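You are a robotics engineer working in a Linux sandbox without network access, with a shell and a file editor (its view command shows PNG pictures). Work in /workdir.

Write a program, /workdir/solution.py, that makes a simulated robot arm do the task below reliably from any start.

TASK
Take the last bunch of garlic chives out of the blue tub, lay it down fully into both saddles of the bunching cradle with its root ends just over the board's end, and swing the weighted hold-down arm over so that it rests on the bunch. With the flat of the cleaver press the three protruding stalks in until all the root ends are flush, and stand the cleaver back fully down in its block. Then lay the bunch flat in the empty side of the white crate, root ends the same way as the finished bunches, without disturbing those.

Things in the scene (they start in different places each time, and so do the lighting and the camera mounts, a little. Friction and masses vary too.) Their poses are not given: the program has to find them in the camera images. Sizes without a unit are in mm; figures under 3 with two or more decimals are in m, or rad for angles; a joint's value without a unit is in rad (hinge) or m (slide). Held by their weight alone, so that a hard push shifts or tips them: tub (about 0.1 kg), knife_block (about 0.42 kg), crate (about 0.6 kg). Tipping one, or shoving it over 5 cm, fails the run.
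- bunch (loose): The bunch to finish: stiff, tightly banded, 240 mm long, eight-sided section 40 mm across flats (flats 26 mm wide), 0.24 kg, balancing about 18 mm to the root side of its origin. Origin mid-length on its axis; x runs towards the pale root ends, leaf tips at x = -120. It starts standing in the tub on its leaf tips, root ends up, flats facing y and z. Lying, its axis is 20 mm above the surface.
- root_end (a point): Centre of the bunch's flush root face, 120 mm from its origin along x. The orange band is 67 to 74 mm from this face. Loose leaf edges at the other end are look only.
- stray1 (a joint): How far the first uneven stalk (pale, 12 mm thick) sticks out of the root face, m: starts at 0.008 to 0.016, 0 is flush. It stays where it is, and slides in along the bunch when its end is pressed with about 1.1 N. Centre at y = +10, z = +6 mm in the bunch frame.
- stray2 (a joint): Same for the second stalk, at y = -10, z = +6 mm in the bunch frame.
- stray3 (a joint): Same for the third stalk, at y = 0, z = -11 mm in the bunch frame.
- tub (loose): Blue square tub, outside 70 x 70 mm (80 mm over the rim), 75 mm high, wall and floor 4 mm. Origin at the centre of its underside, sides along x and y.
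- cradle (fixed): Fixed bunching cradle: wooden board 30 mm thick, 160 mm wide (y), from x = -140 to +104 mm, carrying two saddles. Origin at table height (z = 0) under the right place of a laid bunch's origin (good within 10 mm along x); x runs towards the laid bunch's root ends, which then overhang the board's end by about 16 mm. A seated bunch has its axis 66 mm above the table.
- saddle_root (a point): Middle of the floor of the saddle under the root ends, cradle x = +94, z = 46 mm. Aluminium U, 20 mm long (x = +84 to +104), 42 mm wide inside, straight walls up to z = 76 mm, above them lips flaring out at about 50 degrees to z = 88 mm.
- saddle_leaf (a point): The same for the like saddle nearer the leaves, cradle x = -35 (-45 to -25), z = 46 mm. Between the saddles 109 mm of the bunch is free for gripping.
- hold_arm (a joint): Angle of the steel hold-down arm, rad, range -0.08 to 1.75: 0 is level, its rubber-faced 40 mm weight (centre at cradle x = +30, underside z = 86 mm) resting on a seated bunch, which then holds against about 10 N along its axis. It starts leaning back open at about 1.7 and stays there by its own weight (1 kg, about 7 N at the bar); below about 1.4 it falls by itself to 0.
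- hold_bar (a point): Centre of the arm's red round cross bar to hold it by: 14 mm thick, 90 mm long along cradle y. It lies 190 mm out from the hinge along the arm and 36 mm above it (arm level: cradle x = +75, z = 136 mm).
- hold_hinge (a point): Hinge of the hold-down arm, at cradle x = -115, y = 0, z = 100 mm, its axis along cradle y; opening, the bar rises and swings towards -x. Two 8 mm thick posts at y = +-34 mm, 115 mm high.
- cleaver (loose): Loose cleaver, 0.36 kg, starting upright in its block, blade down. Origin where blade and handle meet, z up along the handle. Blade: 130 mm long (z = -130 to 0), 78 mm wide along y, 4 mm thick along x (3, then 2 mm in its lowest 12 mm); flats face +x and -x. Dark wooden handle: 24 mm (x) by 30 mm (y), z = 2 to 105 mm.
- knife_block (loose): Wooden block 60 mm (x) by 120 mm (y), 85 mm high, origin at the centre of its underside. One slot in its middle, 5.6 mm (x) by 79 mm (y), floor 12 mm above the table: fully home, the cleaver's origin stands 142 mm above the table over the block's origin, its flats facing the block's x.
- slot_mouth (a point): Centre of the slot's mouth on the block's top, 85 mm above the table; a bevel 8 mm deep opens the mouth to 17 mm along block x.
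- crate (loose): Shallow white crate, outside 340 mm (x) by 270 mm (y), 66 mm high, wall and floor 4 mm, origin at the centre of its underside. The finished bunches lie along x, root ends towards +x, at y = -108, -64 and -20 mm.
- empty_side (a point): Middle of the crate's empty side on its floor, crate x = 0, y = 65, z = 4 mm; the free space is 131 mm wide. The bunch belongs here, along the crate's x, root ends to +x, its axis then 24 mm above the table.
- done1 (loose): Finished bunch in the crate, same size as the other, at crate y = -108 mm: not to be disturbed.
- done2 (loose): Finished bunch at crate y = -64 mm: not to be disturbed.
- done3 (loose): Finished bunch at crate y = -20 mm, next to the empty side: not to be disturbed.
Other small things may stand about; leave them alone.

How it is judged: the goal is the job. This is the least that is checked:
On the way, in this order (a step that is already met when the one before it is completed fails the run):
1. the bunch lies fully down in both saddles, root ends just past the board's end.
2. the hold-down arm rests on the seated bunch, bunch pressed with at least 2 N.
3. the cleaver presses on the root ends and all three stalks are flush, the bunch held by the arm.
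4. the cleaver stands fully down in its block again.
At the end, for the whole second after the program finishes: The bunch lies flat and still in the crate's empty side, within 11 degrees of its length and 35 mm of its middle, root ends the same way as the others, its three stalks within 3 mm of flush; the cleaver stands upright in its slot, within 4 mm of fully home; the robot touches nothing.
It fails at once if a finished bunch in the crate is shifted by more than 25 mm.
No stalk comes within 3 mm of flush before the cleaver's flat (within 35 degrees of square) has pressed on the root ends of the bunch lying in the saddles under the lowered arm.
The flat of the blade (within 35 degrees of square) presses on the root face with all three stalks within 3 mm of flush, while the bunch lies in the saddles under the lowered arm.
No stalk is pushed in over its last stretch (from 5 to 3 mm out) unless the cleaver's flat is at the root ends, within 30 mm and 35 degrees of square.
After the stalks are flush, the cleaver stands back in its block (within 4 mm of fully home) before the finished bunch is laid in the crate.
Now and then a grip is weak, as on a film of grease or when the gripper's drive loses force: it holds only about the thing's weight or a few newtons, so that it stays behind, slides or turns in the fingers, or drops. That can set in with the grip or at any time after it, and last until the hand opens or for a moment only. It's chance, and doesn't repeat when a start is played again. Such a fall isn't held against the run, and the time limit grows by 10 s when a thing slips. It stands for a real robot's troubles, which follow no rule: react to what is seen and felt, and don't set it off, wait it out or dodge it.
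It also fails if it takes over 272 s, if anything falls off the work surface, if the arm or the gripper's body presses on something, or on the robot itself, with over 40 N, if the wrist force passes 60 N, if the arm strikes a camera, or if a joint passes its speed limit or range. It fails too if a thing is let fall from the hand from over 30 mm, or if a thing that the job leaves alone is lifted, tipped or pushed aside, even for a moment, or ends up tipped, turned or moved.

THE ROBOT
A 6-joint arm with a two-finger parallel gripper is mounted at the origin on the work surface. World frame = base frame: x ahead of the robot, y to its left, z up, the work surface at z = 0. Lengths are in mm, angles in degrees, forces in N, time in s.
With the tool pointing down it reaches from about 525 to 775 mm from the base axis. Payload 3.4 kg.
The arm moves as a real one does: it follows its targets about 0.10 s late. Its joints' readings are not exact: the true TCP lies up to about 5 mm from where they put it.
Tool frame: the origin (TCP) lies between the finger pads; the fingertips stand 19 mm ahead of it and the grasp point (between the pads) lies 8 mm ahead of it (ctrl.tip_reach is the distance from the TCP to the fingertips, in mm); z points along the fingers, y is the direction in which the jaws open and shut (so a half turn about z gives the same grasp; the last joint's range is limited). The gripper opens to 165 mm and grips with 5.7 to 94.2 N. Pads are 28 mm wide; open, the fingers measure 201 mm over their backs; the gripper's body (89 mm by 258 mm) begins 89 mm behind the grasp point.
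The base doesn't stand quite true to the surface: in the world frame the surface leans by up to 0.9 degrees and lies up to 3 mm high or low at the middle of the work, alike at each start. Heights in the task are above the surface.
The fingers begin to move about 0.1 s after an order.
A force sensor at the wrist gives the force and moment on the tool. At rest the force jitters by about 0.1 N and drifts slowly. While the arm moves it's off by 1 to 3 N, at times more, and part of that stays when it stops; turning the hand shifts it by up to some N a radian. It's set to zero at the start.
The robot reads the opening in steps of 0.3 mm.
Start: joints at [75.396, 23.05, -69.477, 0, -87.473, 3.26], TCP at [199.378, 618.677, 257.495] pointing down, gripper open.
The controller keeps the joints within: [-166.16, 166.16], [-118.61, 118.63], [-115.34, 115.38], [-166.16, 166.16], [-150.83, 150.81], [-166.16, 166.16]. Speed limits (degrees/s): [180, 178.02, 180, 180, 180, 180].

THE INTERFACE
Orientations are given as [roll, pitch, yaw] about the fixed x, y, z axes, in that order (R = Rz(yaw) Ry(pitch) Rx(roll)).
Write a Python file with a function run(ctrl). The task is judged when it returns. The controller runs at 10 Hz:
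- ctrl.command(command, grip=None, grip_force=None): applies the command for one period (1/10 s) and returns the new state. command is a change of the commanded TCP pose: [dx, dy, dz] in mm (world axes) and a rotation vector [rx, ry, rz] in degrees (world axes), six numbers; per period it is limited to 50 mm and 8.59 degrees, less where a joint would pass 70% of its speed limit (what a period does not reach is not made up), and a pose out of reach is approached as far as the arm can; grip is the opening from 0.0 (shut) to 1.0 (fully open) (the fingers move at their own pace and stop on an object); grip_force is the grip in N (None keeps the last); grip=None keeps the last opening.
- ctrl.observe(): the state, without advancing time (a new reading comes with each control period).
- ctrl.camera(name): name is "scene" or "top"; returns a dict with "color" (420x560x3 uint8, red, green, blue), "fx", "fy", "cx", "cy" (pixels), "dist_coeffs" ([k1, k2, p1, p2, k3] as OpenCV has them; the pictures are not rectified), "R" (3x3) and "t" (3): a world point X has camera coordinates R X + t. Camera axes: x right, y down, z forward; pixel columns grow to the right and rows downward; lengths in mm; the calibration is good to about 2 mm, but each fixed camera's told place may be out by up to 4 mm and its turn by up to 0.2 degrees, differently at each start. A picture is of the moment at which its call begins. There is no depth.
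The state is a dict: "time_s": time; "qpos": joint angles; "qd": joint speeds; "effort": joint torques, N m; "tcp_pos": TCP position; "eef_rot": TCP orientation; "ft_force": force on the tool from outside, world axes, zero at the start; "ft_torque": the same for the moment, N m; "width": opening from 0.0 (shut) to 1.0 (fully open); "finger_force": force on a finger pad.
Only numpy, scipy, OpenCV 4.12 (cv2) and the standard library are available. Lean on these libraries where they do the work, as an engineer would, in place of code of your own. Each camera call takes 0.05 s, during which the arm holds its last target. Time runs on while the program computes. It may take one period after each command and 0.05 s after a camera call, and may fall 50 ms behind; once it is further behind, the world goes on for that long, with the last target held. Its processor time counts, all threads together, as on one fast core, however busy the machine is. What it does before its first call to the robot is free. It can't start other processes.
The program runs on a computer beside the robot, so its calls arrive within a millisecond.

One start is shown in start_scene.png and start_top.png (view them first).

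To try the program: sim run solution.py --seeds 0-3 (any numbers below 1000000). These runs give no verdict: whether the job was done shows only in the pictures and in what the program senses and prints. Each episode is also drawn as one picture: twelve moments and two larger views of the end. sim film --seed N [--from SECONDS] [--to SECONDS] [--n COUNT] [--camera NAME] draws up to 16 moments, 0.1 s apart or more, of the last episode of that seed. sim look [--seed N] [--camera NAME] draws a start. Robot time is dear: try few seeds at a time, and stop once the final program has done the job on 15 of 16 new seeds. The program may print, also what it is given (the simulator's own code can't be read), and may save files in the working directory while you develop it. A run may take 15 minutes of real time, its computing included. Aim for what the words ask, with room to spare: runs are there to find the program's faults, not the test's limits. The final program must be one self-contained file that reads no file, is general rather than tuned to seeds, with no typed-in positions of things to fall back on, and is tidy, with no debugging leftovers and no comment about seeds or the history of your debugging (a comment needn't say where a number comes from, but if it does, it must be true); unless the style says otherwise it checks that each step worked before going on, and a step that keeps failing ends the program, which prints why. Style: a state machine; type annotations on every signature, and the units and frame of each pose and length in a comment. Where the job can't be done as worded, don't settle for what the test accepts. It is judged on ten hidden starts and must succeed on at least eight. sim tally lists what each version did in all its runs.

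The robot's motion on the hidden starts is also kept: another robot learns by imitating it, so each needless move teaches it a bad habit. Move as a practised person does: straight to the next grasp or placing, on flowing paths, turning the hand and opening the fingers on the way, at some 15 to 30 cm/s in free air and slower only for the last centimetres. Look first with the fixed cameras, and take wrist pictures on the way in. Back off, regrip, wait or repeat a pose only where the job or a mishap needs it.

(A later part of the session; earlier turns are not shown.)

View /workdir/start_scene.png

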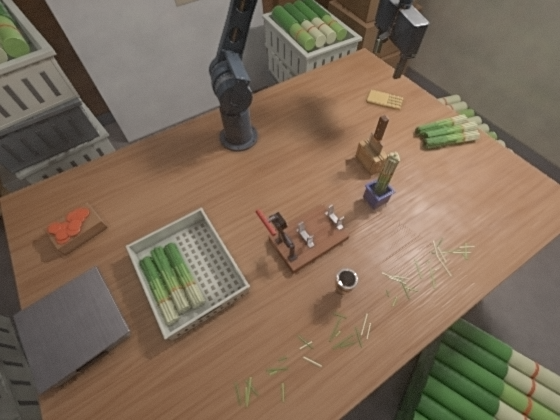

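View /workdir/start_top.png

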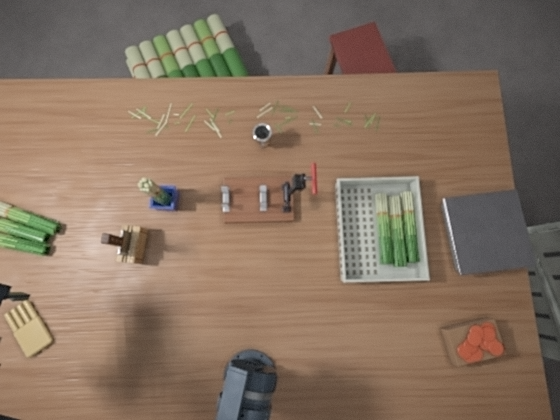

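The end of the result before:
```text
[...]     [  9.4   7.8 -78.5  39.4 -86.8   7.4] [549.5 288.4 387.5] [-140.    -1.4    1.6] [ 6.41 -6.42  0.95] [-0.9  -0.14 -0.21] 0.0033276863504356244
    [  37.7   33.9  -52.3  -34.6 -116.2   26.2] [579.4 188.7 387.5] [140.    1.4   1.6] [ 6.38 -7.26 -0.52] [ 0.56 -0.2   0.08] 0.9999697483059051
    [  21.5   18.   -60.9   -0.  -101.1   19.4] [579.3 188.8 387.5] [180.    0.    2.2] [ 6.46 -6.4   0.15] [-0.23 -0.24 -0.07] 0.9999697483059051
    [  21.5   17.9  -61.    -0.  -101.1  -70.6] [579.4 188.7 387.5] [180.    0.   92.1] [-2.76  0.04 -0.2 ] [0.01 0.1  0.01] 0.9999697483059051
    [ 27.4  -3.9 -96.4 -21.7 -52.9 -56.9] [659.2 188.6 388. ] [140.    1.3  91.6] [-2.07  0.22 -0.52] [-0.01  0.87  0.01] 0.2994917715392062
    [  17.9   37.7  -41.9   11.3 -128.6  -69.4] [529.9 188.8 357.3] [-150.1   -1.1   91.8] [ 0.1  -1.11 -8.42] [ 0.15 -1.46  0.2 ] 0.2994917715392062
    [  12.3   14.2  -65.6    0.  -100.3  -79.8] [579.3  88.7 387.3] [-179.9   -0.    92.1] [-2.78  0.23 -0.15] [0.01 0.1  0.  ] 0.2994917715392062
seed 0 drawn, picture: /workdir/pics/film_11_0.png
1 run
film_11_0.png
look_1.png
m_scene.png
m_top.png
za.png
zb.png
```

```bash
cd /workdir; cat > dev/fitk.py <<'E'
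import pickle,numpy as np,cv2
from scipy.spatial.transform import Rotation as Ro
from scipy.optimize import least_squares
np.set_printoptions(precision=3,suppress=True,linewidth=200)
log,pics=pickle.load(open('/workdir/data/ident.pkl','rb'))
Q=np.array([s['qpos'] for _,_,s in log]);P=np.array([s['tcp_pos'] for _,_,s in log]);R=Ro.from_euler('xyz',[s['eef_rot'] for _,_,s in log],degrees=True)
def rot(a,q): return Ro.from_rotvec(np.outer(np.radians(q),a))
X,Y,Z=np.eye(3)
import itertools
best=[]
for sg in itertools.product((1,-1),repeat=2):
  for a in (X,Z):
    ax=[Z,Y,-Y,sg[0]*a,-Y,sg[1]*a]
    r=Ro.identity(len(Q));Rs=[]
    for i in range(6): r=r*rot(ax[i],Q[:,i]);Rs.append(r)
    off=(r.inv()*R); e=(off.mean().inv()*off).magnitude().max()
    best.append((e,sg,a,off.mean().as_matrix(),Rs))
best.sort(key=lambda t:t[0]); e,sg,a,off,Rs=best[0]; print(e,sg,a,off)
A=np.concatenate([np.tile(np.eye(3)[None,:,2:],(len(Q),1,1))]+[r.as_matrix() for r in Rs],2).reshape(-1,19)
x,res,rk,sv=np.linalg.lstsq(A,P.ravel(),rcond=1e-4);print(x[0],x[1:].reshape(6,3),rk,np.abs(A@x-P.ravel()).max())
C=np.cumsum([c for c,_,_ in log],0)[:,:3]+[199.378, 618.677, 257.495]
for i in range(0,62): s=log[i][2];print(round(s['time_s'],2),C[i],P[i]-C[i],s['ft_force'],round(s['width']*165,1),s['finger_force'])
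cv2.imwrite('/workdir/pics/za.png',np.vstack([np.hstack([pics[i][j]['color'][...,::-1] for i in (1,3,6)]) for j in (1,2)]))
E
python3 dev/fitk.py
```

View /workdir/pics/za.png

View /workdir/pics/film_11_0.png

```text
1.0699838000406563e-15 (1, 1) [0. 0. 1.] [[-1. -0. -0.]
 [ 0. -1.  0.]
 [-0. -0.  1.]]
137.31500000000014 [[ -0.      4.5   137.315]
 [  0.      4.5   382.77 ]
 [  0.      4.5   249.79 ]
 [  0.    -25.22  249.79 ]
 [  0.    -25.22  173.66 ]
 [ -0.      0.    173.66 ]] 13 2.6147972675971687e-12
0.1 [200.141 618.168 258.156] [-0.883  0.121 -1.629] [-0.012 -0.078  0.08 ] 165.0 0.0
0.2 [204.702 615.128 262.109] [-5.441  3.144 -5.601] [-1.175  0.451 -0.107] 165.0 0.0
0.3 [214.905 608.325 270.952] [-11.928   6.895 -13.236] [-1.504  0.717 -0.862] 165.0 0.0
0.4 [230.859 597.689 284.779] [-17.233   9.54  -18.138] [-1.843  0.541 -0.542] 165.0 0.0
0.5 [251.371 584.015 302.556] [-20.6    12.793 -19.617] [-0.72   0.534  0.121] 165.0 0.0
0.6 [274.378 568.677 322.495] [-22.578  14.814 -20.555] [-1.342  0.186 -0.217] 165.0 0.0
0.7 [297.385 553.339 342.434] [-22.637  15.053 -20.491] [-1.103  0.009  0.043] 165.0 0.0
0.8 [317.897 539.665 360.211] [-20.3    13.615 -18.39 ] [-0.423  0.126 -0.435] 165.0 0.0
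0.9 [333.851 529.029 374.038] [-15.907  10.649 -13.956] [-0.067 -0.833 -0.103] 165.0 0.0
1.0 [344.054 522.226 382.881] [-10.298   6.51   -6.59 ] [ 0.884 -0.217 -0.069] 165.0 0.0
1.1 [348.615 519.186 386.834] [-4.907  2.467  0.883] [ 0.65  -0.603  0.916] 165.0 0.0
1.2 [349.378 518.677 387.495] [-1.052  0.162  3.476] [0.785 0.135 0.396] 165.0 0.0
1.3 [349.378 518.677 387.495] [-0.236 -0.277  2.094] [-0.346 -0.08   0.071] 165.0 0.0
1.4 [349.378 518.677 387.495] [-0.169 -0.206  0.693] [ 0.006  0.441 -0.316] 165.0 0.0
1.5 [349.378 518.677 387.495] [-0.177 -0.153  0.103] [-0.069  0.263 -0.095] 165.0 0.0
1.6 [349.378 518.677 387.495] [-0.153 -0.135 -0.179] [-0.104  0.331 -0.135] 165.0 0.0
1.7 [349.378 518.677 387.495] [-0.133 -0.106 -0.247] [ 0.02   0.112 -0.082] 165.0 0.0
1.9 [349.693 518.315 387.495] [-0.453  0.255 -0.312] [ 0.073  0.287 -0.05 ] 165.0 0.0
2.0 [351.685 516.024 387.495] [-2.198  2.35  -0.314] [-0.184  0.177  0.042] 148.8 0.0
2.1 [356.477 510.513 387.495] [-4.417  6.146 -0.33 ] [-0.61   0.412  0.288] 123.8 0.0
2.2 [364.66  501.102 387.495] [-6.916 10.652 -0.887] [-0.86   0.628  0.191] 97.7 0.0
2.3 [376.368 487.638 387.495] [-10.641  13.419  -1.643] [0.174 1.296 0.373] 73.0 0.0
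2.4 [391.353 470.405 387.495] [-14.423  16.112  -1.42 ] [ 0.812  0.111 -0.784] 67.0 0.0
2.5 [409.063 450.04  387.495] [-17.771  18.534  -1.132] [ 0.487 -0.806 -0.474] 66.2 0.0
2.6 [428.715 427.439 387.495] [-19.616  21.159  -1.038] [ 1.914 -1.57  -0.234] 65.9 0.0
2.7 [449.378 403.677 387.495] [-20.756  22.404  -0.903] [ 3.146 -0.381 -1.078] 65.9 0.0
2.8 [470.041 379.915 387.495] [-20.956  22.535  -0.839] [ 5.108 -2.124 -1.437] 65.9 0.0
2.9 [489.693 357.314 387.495] [-20.352  21.2    -0.853] [ 5.587 -3.75   0.526] 65.9 0.0
3.0 [507.403 336.949 387.495] [-19.893  17.98   -0.769] [ 4.716 -5.829 -0.184] 65.9 0.0
3.1 [522.388 319.716 387.495] [-17.705  14.744   0.47 ] [ 6.826 -3.81   0.588] 65.9 0.0
3.2 [534.096 306.252 387.495] [-14.02   11.436   0.849] [ 6.013 -6.224 -0.099] 65.9 0.0
3.3 [542.279 296.841 387.495] [-9.943  7.857  0.696] [ 6.777 -6.687 -0.303] 65.9 0.0
3.4 [547.071 291.33  387.495] [-5.953  4.283  0.609] [ 6.197 -7.087  0.426] 65.9 0.0
3.5 [549.063 289.039 387.495] [-2.469  1.756  0.56 ] [ 6.968 -6.445 -0.391] 65.9 0.0
3.6 [549.378 288.677 387.495] [-0.46   0.228  0.343] [ 6.312 -6.566 -0.48 ] 65.9 0.0
3.7 [549.378 288.677 387.495] [-0.396 -0.049  0.132] [ 6.28  -6.392 -0.141] 65.9 0.0
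3.8 [549.378 288.677 387.495] [-0.226 -0.022  0.121] [ 6.329 -6.514 -0.19 ] 65.9 0.0
3.9 [549.378 288.677 387.495] [-0.15   0.042  0.107] [ 6.333 -6.671 -0.266] 65.9 0.0
4.0 [549.378 288.677 387.495] [-0.113  0.053  0.022] [ 6.119 -6.406 -0.221] 65.9 0.0
4.1 [549.378 288.677 387.495] [-0.066  0.105  0.06 ] [ 6.232 -6.558 -0.127] 65.9 0.0
4.3 [549.378 288.677 387.495] [-0.065  0.119 -0.006] [ 6.291 -6.443 -0.058] 65.9 0.0
4.4 [549.378 288.677 387.495] [ 0.495 -0.923 -0.063] [ 6.166 -6.732  0.25 ] 49.7 0.0
4.5 [549.378 288.677 387.495] [ 0.369 -0.255 -1.729] [ 6.506 -5.845 -0.51 ] 24.7 0.0
4.6 [549.378 288.677 387.495] [ 0.613  0.291 -2.611] [ 6.636 -5.734 -0.004] 4.1 0.0
4.7 [549.378 288.677 387.495] [ 0.541  0.268 -2.379] [ 6.133 -6.572  0.553] 0.5 0.0
4.8 [549.378 288.677 387.495] [ 0.389  0.136 -1.979] [ 6.089 -6.457  0.125] 0.5 0.0
4.9 [549.378 288.677 387.495] [ 0.252 -0.28  -1.569] [ 6.709 -6.782  0.863] 0.5 0.0
5.0 [549.378 288.677 387.495] [ 0.165 -0.764 -1.379] [ 6.8   -6.981  0.735] 0.5 0.0
5.1 [549.378 288.677 387.495] [ 0.217 -1.365 -1.437] [ 5.691 -6.597 -0.019] 0.5 0.0
5.2 [549.378 288.677 387.495] [ 0.346 -1.879 -1.744] [ 6.359 -7.392  0.19 ] 0.5 0.0
5.3 [549.378 288.677 387.495] [ 0.498 -2.202 -2.11 ] [ 6.73  -6.862  0.307] 0.5 0.0
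5.4 [549.378 288.677 387.495] [ 0.744 -1.969 -2.184] [ 6.237 -6.376  0.226] 0.5 0.0
5.5 [549.378 288.677 387.495] [ 0.639 -1.026 -1.484] [ 6.13  -6.641  0.691] 0.5 0.0
5.6 [549.378 288.677 387.495] [ 0.378 -0.517 -0.582] [ 6.222 -6.45   0.937] 0.5 0.0
5.7 [549.378 288.677 387.495] [ 0.241 -0.392 -0.08 ] [ 6.257 -6.389  0.93 ] 0.5 0.0
5.8 [549.378 288.677 387.495] [ 0.155 -0.319  0.076] [ 6.406 -6.359  0.813] 0.5 0.0
5.9 [549.378 288.677 387.495] [ 0.096 -0.308  0.037] [ 6.413 -6.421  0.951] 0.5 0.0
6.1 [549.404 288.589 387.495] [ 0.044 -0.149  0.01 ] [ 6.435 -6.233  0.977] 0.5 0.0
6.2 [549.574 288.024 387.495] [-0.115  0.396  0.037] [ 6.45  -6.282  0.844] 16.7 0.0
6.3 [549.992 286.632 387.495] [-0.42   1.134 -0.384] [ 5.85  -6.758  1.138] 41.7 0.0
6.4 [550.725 284.186 387.495] [ 0.429  0.122 -0.922] [ 6.063 -6.787 -0.176] 67.8 0.0
6.5 [551.808 280.576 387.495] [0.507 1.514 2.48 ] [ 5.491 -6.52   0.875] 94.2 0.0
```

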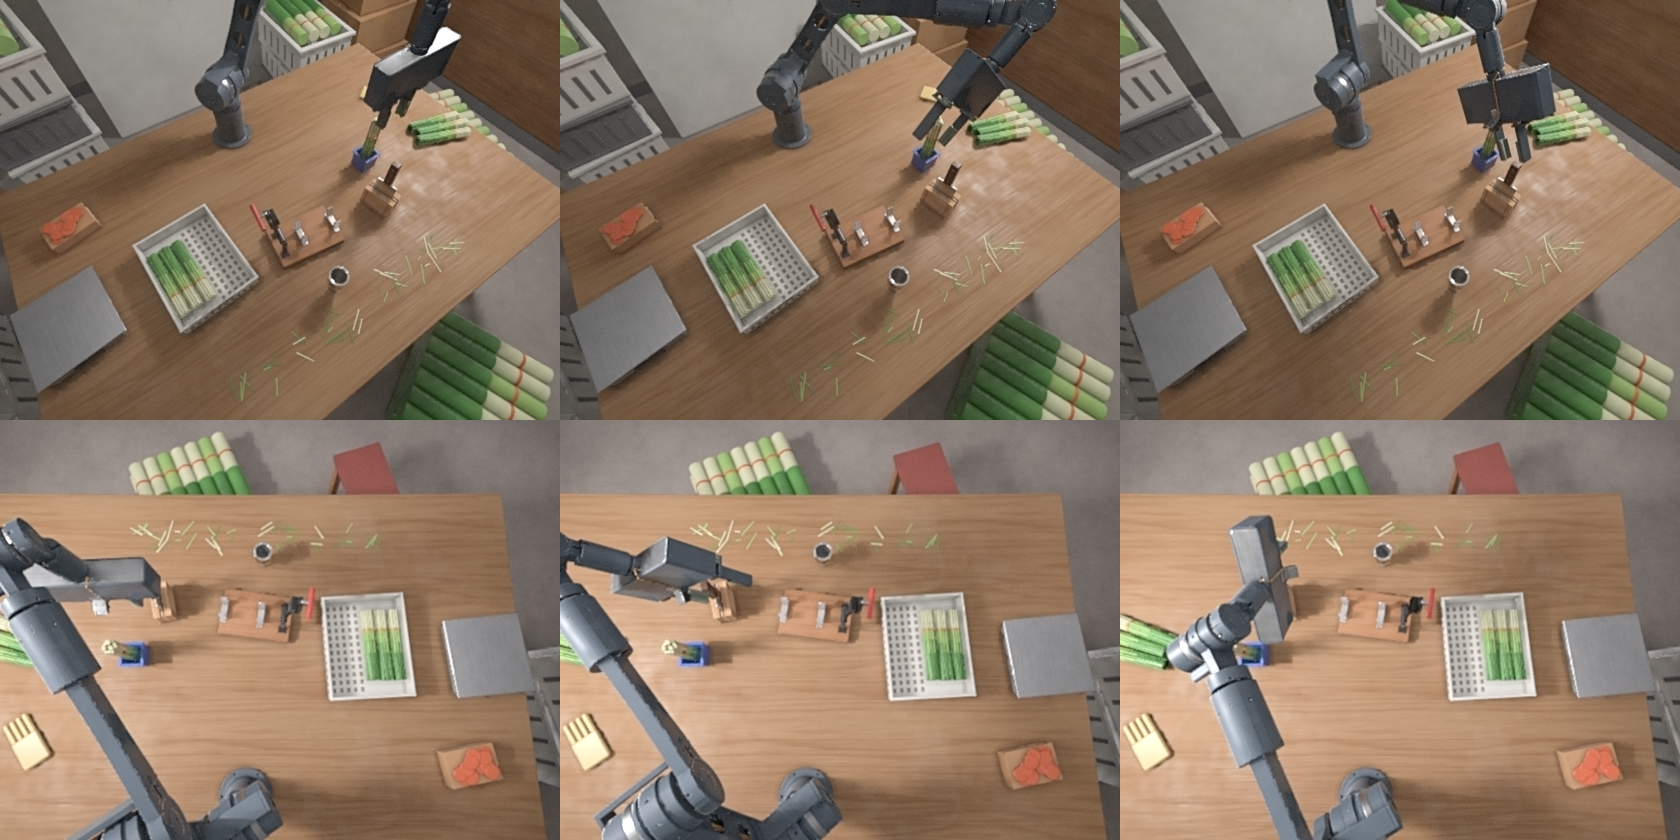

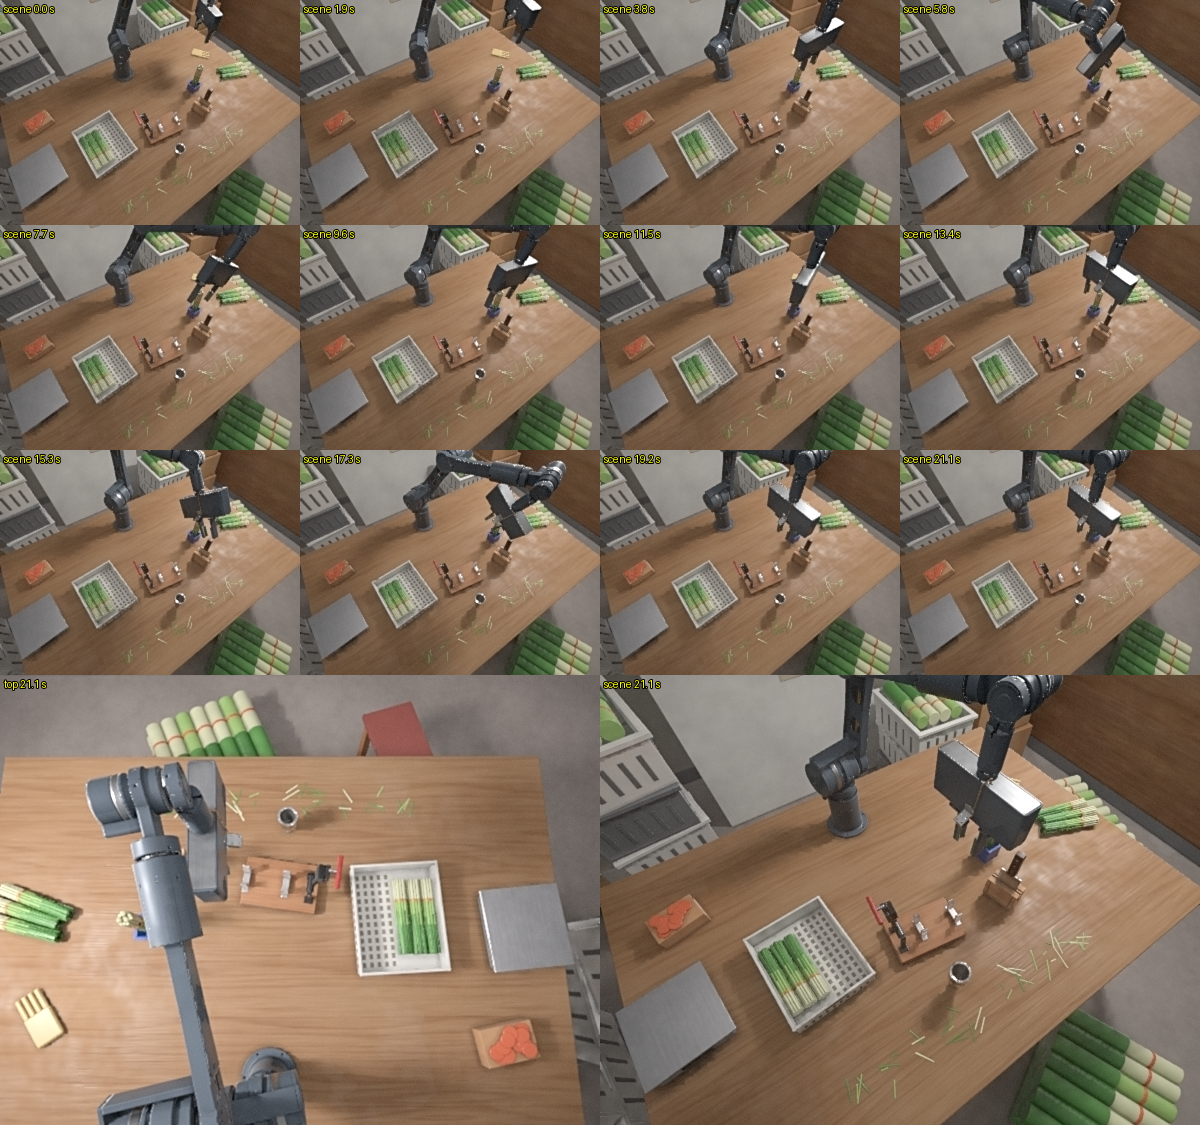

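```bash
cd /workdir; cat > dev/grip.py <<'E'
import pickle,numpy as np,cv2
from scipy.spatial.transform import Rotation as Ro
log,pics=pickle.load(open('/workdir/data/ident.pkl','rb'))
def proj(c,X): return cv2.projectPoints(np.array(X,float).reshape(-1,3),cv2.Rodrigues(c['R'])[0],c['t'],np.array([[c['fx'],0,c['cx']],[0,c['fy'],c['cy']],[0,0,1]]),c['dist_coeffs'])[0][:,0]
rows=[]
for j,ids in ((1,(4,5,7)),(1,(8,6,3)),(2,(3,6,7))):
  row=[]
  for i in ids:
    s=pics[i][0];c=pics[i][j];R=Ro.from_euler('xyz',s['eef_rot'],degrees=True);p=s['tcp_pos']
    u=proj(c,p+R.apply([0,0,-70]))[0].astype(int)-60
    k=4.5
    im=cv2.warpAffine(c['color'][...,::-1],np.array([[k,0,-u[0]*k],[0,k,-u[1]*k]],float),(540,540),flags=cv2.INTER_CUBIC)
    im=(255*(im/255)**.7).astype(np.uint8)
    w=s['width']*82.5
    for X,col in [([0,0,0],(0,255,255)),([60,0,-81],(0,0,255)),([0,w,19],(0,255,0)),([0,-w,19],(255,0,0))]+[([a*44.5,b*129,-81],(255,255,255)) for a in (1,-1) for b in (1,-1)]:
        cv2.circle(im,tuple(((proj(c,p+R.apply(X))[0]-u)*k).round().astype(int).tolist()),2,col,-1)
    row.append(im)
  rows.append(np.hstack(row))
cv2.imwrite('/workdir/pics/za.png',np.vstack(rows))
E
python3 dev/grip.py
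```

View /workdir/pics/za.png

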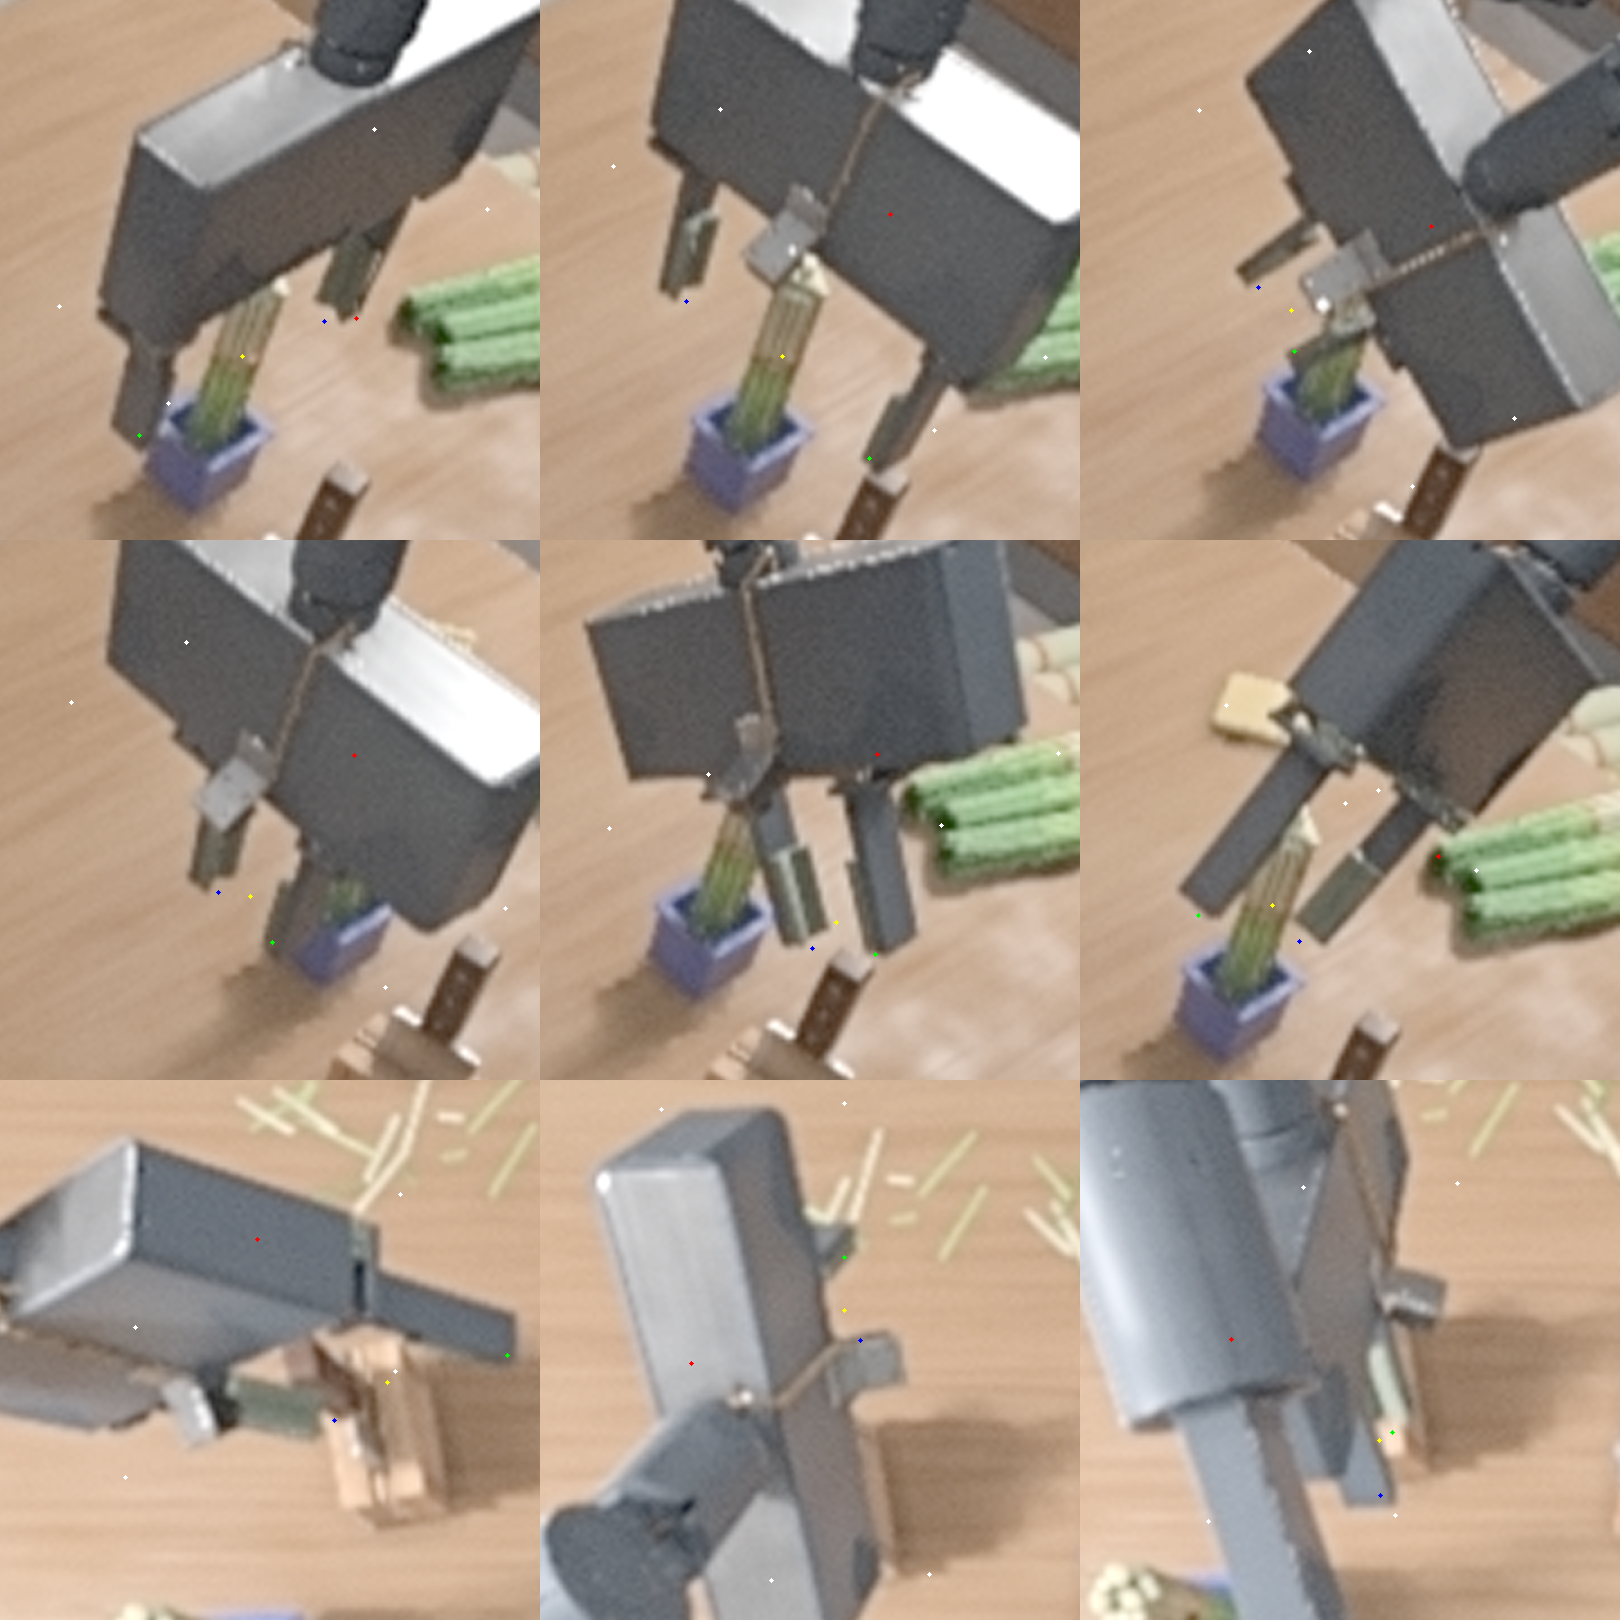

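```bash
cd /workdir; cat > dev/vis.py <<'E'
import numpy as np, cv2, itertools, pickle
from scipy.spatial.transform import Rotation as Ro
np.set_printoptions(precision=2,suppress=True,linewidth=200)
class View:
    def __init__(s,shots):
        c=shots[0]; s.R=c['R']; s.t=c['t']; s.f=np.array([c['fx'],c['fy']]); s.c=np.array([c['cx'],c['cy']]); s.k=c['dist_coeffs']
        s.eye=-s.R.T@s.t
        s.rgb=np.mean([x['color'] for x in shots],0,dtype=np.float32)
        l=np.sqrt(s.rgb)*16
        s.gx=cv2.Scharr(l,-1,1,0)/32; s.gy=cv2.Scharr(l,-1,0,1)/32
        r,g,b=cv2.split(s.rgb+1); hi=np.maximum(np.maximum(r,g),b); lo=np.minimum(np.minimum(r,g),b)
        ramp=lambda v,a,b: np.clip((v-a)/(b-a),0,1)
        ref=cv2.medianBlur(cv2.resize(hi,None,fx=.25,fy=.25,interpolation=cv2.INTER_AREA).astype(np.uint8),21)
        ref=cv2.resize(ref,hi.shape[::-1]).astype(np.float32)
        s.m=dict(blue=ramp((b-np.maximum(r,g))/b,.05,.2), red=ramp((r-g)/r,.38,.5)*ramp((g-b)/r,.15,.08), green=ramp((g-r)/g,0,.12)*ramp((g-b)/g,.1,.25),
          grey=ramp((hi-lo)/hi,.25,.15)*ramp(hi/ref,.5,.7), dark=ramp(hi/ref,.7,.5))
        s.m['brown']=s.m['dark']*ramp((r-b)/r,.12,.28)*ramp((r-g)/r,.08,.2)
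    def proj(s,X):
        c=X@s.R.T+s.t; p=c[...,:2]/c[...,2:]; r2=p[...,:1]**2+p[...,1:]**2
        return (p*(1+r2*(s.k[0]+r2*s.k[1]))*s.f+s.c).astype(np.float32)
    def at(s,im,X):
        return cv2.remap(im,s.proj(X),None,cv2.INTER_LINEAR)
def box(x0,x1,y0,y1,z0,z1): return np.array([[x0,y0,z0],[x1,y1,z1]],float)
def bedges(b):
    c=np.array(list(itertools.product(*b.T))); return [(c[i],c[j]) for i in range(8) for j in range(i) if (c[i]!=c[j]).sum()==1]
def rect(x0,x1,y0,y1,z):
    c=np.array([[x0,y0,z],[x1,y0,z],[x1,y1,z],[x0,y1,z]],float); return [(c[i],c[i-1]) for i in range(4)]
def place(P,X):
    P=np.atleast_2d(P); c,s=np.cos(np.radians(P[:,3:4])),np.sin(np.radians(P[:,3:4]))
    return np.stack([c*X[:,0]-s*X[:,1]+P[:,:1],s*X[:,0]+c*X[:,1]+P[:,1:2],X[:,2]+P[:,2:3]],-1)
def pieces(edges,solids,eye):
    A=[]
    for a,b in edges:
        n=max(1,round(np.linalg.norm(b-a)/16)); t=(np.arange(n*3)+.5)/(n*3); A.append((a+t[:,None]*(b-a)).reshape(n,3,3))
    A=np.concatenate(A); X=A.reshape(-1,3); d=eye-X; hid=np.zeros(len(X),bool)
    for b in solids:
        t0=(b[0]+.3-X)/d;t1=(b[1]-.3-X)/d
        hid|=np.maximum(np.minimum(t0,t1).max(1),0)<np.maximum(t0,t1).min(1)
    return A[~hid.reshape(-1,3).any(1)]
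def escore(v,A,P):
    uv=v.proj(place(P,A.reshape(-1,3))); n,k=len(uv),len(A)
    gx=cv2.remap(v.gx,uv,None,cv2.INTER_CUBIC).reshape(n,k,3,3).sum(2); gy=cv2.remap(v.gy,uv,None,cv2.INTER_CUBIC).reshape(n,k,3,3).sum(2)
    uv=uv.reshape(n,k,3,2); d=uv[:,:,2]-uv[:,:,0]; L=np.linalg.norm(d,axis=-1)
    g=np.linalg.norm(gx*d[...,1:]-gy*d[...,:1],axis=-1)/3/L
    return (np.sqrt(g+2)*L).sum(1)/L.sum(1)
def local(P,X): return Ro.from_euler('z',-P[3],degrees=True).apply(X-P[:3])
def refine(views,M,P,span,rounds=6):
    P=np.array(P,float); span=np.array(span,float)
    for r in range(rounds):
        if r in(0,2): As=[pieces(*M,local(P,v.eye)) for v in views]
        G=P+np.array(list(itertools.product(*[np.linspace(-s,s,7 if r==0 else 3) if s else [0] for s in span])))
        sc=sum(escore(v,A,G) for v,A in zip(views,As)); P=G[sc.argmax()]; span=span*(.3 if r==0 else .6)
    return P,sc.max()
tub=[box(-35,35,-35,35,0,70),box(-40,40,-40,40,70,75)]
TUB=(bedges(tub[0])[:]+rect(-40,40,-40,40,75)+rect(-31,31,-31,31,75),tub+[box(-20,20,-20,20,0,244)])
blk=[box(-30,30,-60,60,0,85),box(-2,2,-39,39,85,142),box(-12,12,-15,15,144,247)]
BLOCK=(sum(map(bedges,blk),[]),blk)
a=1.7; BAR=np.array([-115+190*np.cos(a)-36*np.sin(a),0,100+190*np.sin(a)+36*np.cos(a)])
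cr=[box(-140,104,-80,80,0,30)]
CR=(bedges(cr[0])+rect(84,104,-36,36,88)+rect(-45,-25,-36,36,88),cr+[box(-125,-105,-38,38,30,115),box(-160,-110,-20,20,115,270)])
CRATE=(rect(-170,170,-135,135,66)+rect(-166,166,-131,131,66),[])
def grid(step):
    g=np.array(list(itertools.product(np.arange(200,850,step),np.arange(-700,700,step)))); r=np.hypot(*g.T); g=g[(r>400)&(r<850)]
    return np.c_[g,np.zeros((len(g),2))]
def vote(views,probes,P):
    return sum(np.minimum(*[v.at(v.m[c],place(P,np.array(X,float))).mean(1) for v in views]) for c,X in probes)
def coarse(views,probes,P):
    s=vote(views,probes,P); return P[s.argmax()],s.max()
def around(P,xy,n,yaws):
    return P+np.array(list(itertools.product(np.linspace(-xy,xy,n),np.linspace(-xy,xy,n),[0],yaws)))
def find(views):
    G=grid(8); out={}
    P,s=coarse(views,[('blue',[[30*np.cos(a),30*np.sin(a),z] for a in np.arange(8)*np.pi/4 for z in (45,73)])],G)
    c=[refine(views,TUB,P+[0,0,0,y],[12,12,0,15],2) for y in (-30,0,30)]; out['tub']=max(c,key=lambda t:t[1])[0],s
    P,s=coarse(views,[('red',[[dx,dy,BAR[2]] for dx,dy in ((0,0),(5,0),(-5,0),(0,5),(0,-5),(20,0),(-20,0),(0,20),(0,-20))])],G)
    C=around(P,16,9,np.arange(0,360,4.)); C[:,:3]=place(C,-BAR[None]*[1,1,0])[:,0]
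    out['cradle']=coarse(views,[('red',[BAR+[0,y,0] for y in range(-42,43,12)]),('grey',[[x,y,z] for x in (94,-35) for y,z in ((0,46),(-12,46),(12,46),(-28,82),(28,82))]),('dark',[[-115,y,100] for y in (-30,-10,10,30)])],C)
    G2=G[np.linalg.norm(G[:,:2]-P[:2],axis=1)>120]
    P,s=coarse(views,[('brown',[[0,0,z] for z in range(155,240,12)])],G2)
    c=[refine(views,BLOCK,P+[0,0,0,y],[10,10,0,15],2) for y in range(0,180,30)]; out['block']=max(c,key=lambda t:t[1])[0],s
    G3=grid(25); C=np.concatenate([G3+[0,0,0,y] for y in range(0,360,15)])
    pr=[('green',[[x,y,40] for x in (-90,-30) for y in (-100,-64,-20)]),('grey',[[x,y,30] for x in (-140,0,140) for y in (40,100)]+[[145,y,40] for y in(-100,-30)])]
    P,s=coarse(views,pr,C)
    pr.append(('grey',[[x,y,66] for x in (-166,-80,0,80,166) for y in (-131,131)]+[[x,y,66] for x in (-166,166) for y in (-60,0,60)]))
    out['crate']=coarse(views,pr,around(P,40,11,np.arange(-21,22,3.)))
    return out
MODELS=dict(tub=TUB,cradle=CR,block=BLOCK,crate=CRATE)
def load(i):
    d=pickle.load(open('/workdir/data/start_%02d.pkl'%i,'rb')); return [View(d['top']),View(d['scene'])]
def draw(v,M,P,half=45,k=5,mid=(0,0,60)):
    u=v.proj(place(P,np.array([mid],float)))[0,0]-half
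    im=cv2.warpAffine(v.rgb[...,::-1].astype(np.uint8),np.array([[k,0,-u[0]*k],[0,k,-u[1]*k]],float),(int(2*half*k),)*2,flags=cv2.INTER_CUBIC)
    A=pieces(*M,local(P,v.eye))
    for p in v.proj(place(P,A.reshape(-1,3)))[0]: cv2.circle(im,tuple(((p-u)*k).round().astype(int).tolist()),1,(0,255,255),-1)
    return im
if __name__=='__main__':
    import time,sys
    for i in range(8):
        vs=load(i); t=time.time(); o=find(vs); print(i,time.time()-t); rows=[[],[]]
        for n,(P,s) in o.items():
            f=[refine([v],MODELS[n],P,[15,15,0,6] if n=='crate' else [8,8,0,4],9) for v in vs]
            print('  ',n,P,round(s,2),f[0][0],f[1][0],f[1][0]-f[0][0],np.array([f[0][1],f[1][1]]))
            for j in(0,1): rows[j].append(draw(vs[j],MODELS[n],f[j][0],*dict(tub=(25,8),block=(33.34,6,(0,0,110)),cradle=(50,4,(-30,0,80)),crate=(66.67,3))[n]))
        cv2.imwrite('/workdir/pics/fit%d.png'%i,np.vstack([np.hstack(r) for r in rows]))
    cv2.imwrite('/workdir/pics/za.png',np.vstack([cv2.imread('/workdir/pics/fit%d.png'%i) for i in (1,6)]))
E
python3 dev/vis.py
```

View /workdir/pics/za.png

```text
0 0.2735722064971924
   tub [456.4 379.6   0.    4.5] 0.71 [459.25 378.49   0.     1.6 ] [449.91 380.97   0.     2.91] [-9.35  2.47  0.    1.31] [5.13 5.33]
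   cradle [598.13 -17.39   0.    72.  ] 1.78 [600.47 -14.55   0.    78.95] [587.92 -22.91   0.    77.83] [-12.55  -8.36   0.    -1.12] [3.89 4.03]
   block [633.33 290.67   0.   105.  ] 0.99 [640.58 293.05   0.   103.27] [631.82 296.27   0.   103.74] [-8.76  3.22  0.    0.47] [4.64 5.26]
   crate [ 483. -400.    0.    3.] 3.0 [ 479.22 -409.54    0.      2.77] [ 482.47 -410.35    0.      2.97] [ 3.25 -0.81  0.    0.19] [5.97 5.61]
1 0.26357436180114746
   tub [588. 296.   0.   0.] 0.67 [587.93 295.22   0.     1.89] [590.59 288.2    0.     0.92] [ 2.66 -7.03  0.   -0.97] [5.27 5.53]
   cradle [589.69  26.22   0.    96.  ] 1.65 [589.73  32.86   0.    97.83] [592.89  27.26   0.    97.79] [ 3.15 -5.6   0.   -0.05] [4.43 4.45]
   block [420.67 394.67   0.    85.  ] 0.87 [420.65 394.38   0.    84.1 ] [427.37 386.27   0.    84.02] [ 6.72 -8.12  0.   -0.08] [4.68 5.01]
   crate [ 501. -426.    0.  354.] 2.8 [ 494.21 -424.82    0.    354.09] [ 499.98 -430.87    0.    354.09] [ 5.76 -6.05  0.    0.  ] [6.37 6.61]
2 0.27006030082702637
   tub [624. 280.   0. -10.] 0.75 [628.14 279.48   0.    -9.5 ] [621.85 282.67   0.    -8.26] [-6.29  3.19  0.    1.25] [4.79 5.84]
   cradle [578.11 -16.93   0.    88.  ] 1.78 [584.27 -13.28   0.    82.86] [575.57  -6.64   0.    82.74] [-8.7   6.64  0.   -0.12] [4.05 4.66]
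   block [444.67 353.     0.    89.5 ] 0.96 [446.88 353.     0.    87.03] [443.88 352.65   0.    86.76] [-2.99 -0.35  0.   -0.27] [4.52 4.83]
   crate [ 517. -425.    0.   -6.] 3.0 [ 512.97 -435.86    0.     -7.01] [ 521.03 -420.65    0.     -6.9 ] [ 8.07 15.2   0.    0.11] [5.86 5.78]
3 0.27104663848876953
   tub [428.  368.    0.   10.5] 0.71 [426.49 366.65   0.     9.31] [426.24 366.91   0.    11.2 ] [-0.24  0.25  0.    1.9 ] [5.37 5.63]
   cradle [569.89 -24.93   0.    92.  ] 1.79 [561.26 -17.68   0.    91.29] [564.88 -15.72   0.    91.39] [3.62 1.96 0.   0.1 ] [4.03 4.75]
   block [596.33 267.     0.    85.5 ] 0.98 [594.89 269.2    0.    88.75] [595.98 267.2    0.    88.66] [ 1.09 -2.    0.   -0.08] [4.67 4.95]
   crate [ 500. -434.    0.  351.] 2.95 [ 488.01 -438.5     0.    351.78] [ 499.78 -437.4     0.    351.72] [11.77  1.1   0.   -0.06] [5.68 6.  ]
4 0.27225327491760254
   tub [420. 388.   0.  15.] 0.67 [421.35 386.42   0.    13.92] [417.46 392.1    0.    14.23] [-3.9   5.68  0.    0.31] [5.29 5.02]
   cradle [606.42  -3.48   0.    80.  ] 1.74 [607.89  -3.45   0.    82.74] [611.8   -9.77   0.    83.17] [ 3.91 -6.32  0.    0.42] [3.54 4.12]
   block [612.67 294.     0.    90.  ] 0.93 [613.79 294.7    0.    88.67] [613.29 295.09   0.    89.13] [-0.5   0.39  0.    0.46] [4.41 4.53]
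   crate [ 484. -433.    0.   -3.] 2.99 [ 478.63 -434.96    0.     -2.94] [ 490.81 -434.93    0.     -2.7 ] [12.19  0.04  0.    0.24] [6.01 5.7 ]
5 0.27068042755126953
   tub [424. 364.   0. -20.] 0.75 [423.25 364.11   0.   -19.3 ] [422.37 361.54   0.   -16.44] [-0.88 -2.57  0.    2.86] [5.06 5.26]
   cradle [606.31  14.22   0.    84.  ] 1.93 [609.53  16.91   0.    85.94] [608.79  17.36   0.    86.35] [-0.74  0.45  0.    0.41] [4.31 4.23]
   block [640.  281.    0.   85.5] 0.98 [639.56 281.12   0.    87.78] [638.26 280.42   0.    87.71] [-1.3  -0.71  0.   -0.07] [4.58 4.91]
   crate [ 508. -442.    0.    6.] 2.99 [ 504.35 -448.27    0.      6.03] [ 507.63 -450.56    0.      6.35] [ 3.27 -2.29  0.    0.32] [6.23 6.17]
6 0.26649975776672363
   tub [596. 252.   0.   5.] 0.47 [591.96 251.75   0.     7.71] [595.46 254.68   0.     7.02] [ 3.5   2.93  0.   -0.69] [4.09 4.61]
   cradle [589.89 -16.93   0.    92.  ] 1.76 [589.1  -11.17   0.    87.8 ] [593.16  -8.67   0.    88.29] [4.06 2.49 0.   0.49] [3.82 4.29]
   block [436.67 378.67   0.    75.  ] 0.95 [433.48 379.11   0.    73.93] [439.45 377.48   0.    72.83] [ 5.97 -1.63  0.   -1.1 ] [4.16 4.31]
   crate [ 492. -450.    0.   -6.] 2.98 [ 496.4  -457.62    0.     -6.18] [ 498.01 -455.14    0.     -6.25] [ 1.61  2.48  0.   -0.07] [5.19 5.73]
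7 0.27131104469299316
   tub [612.  267.6   0.   10. ] 0.57 [610.85 264.08   0.    11.29] [612.   267.29   0.    10.85] [ 1.15  3.21  0.   -0.45] [5.12 5.11]
   cradle [586.31  18.22   0.    84.  ] 2.08 [595.94  23.4    0.    85.54] [595.44  25.52   0.    85.27] [-0.5   2.12  0.   -0.27] [3.69 4.4 ]
   block [451.33 338.67   0.    80.  ] 0.96 [448.55 339.07   0.    82.04] [451.13 340.57   0.    81.3 ] [ 2.57  1.5   0.   -0.74] [4.53 4.49]
   crate [ 491. -433.    0.    3.] 2.98 [ 483.65 -438.08    0.      2.19] [ 492.55 -422.65    0.      2.07] [ 8.91 15.43  0.   -0.12] [5.77 5.66]
```

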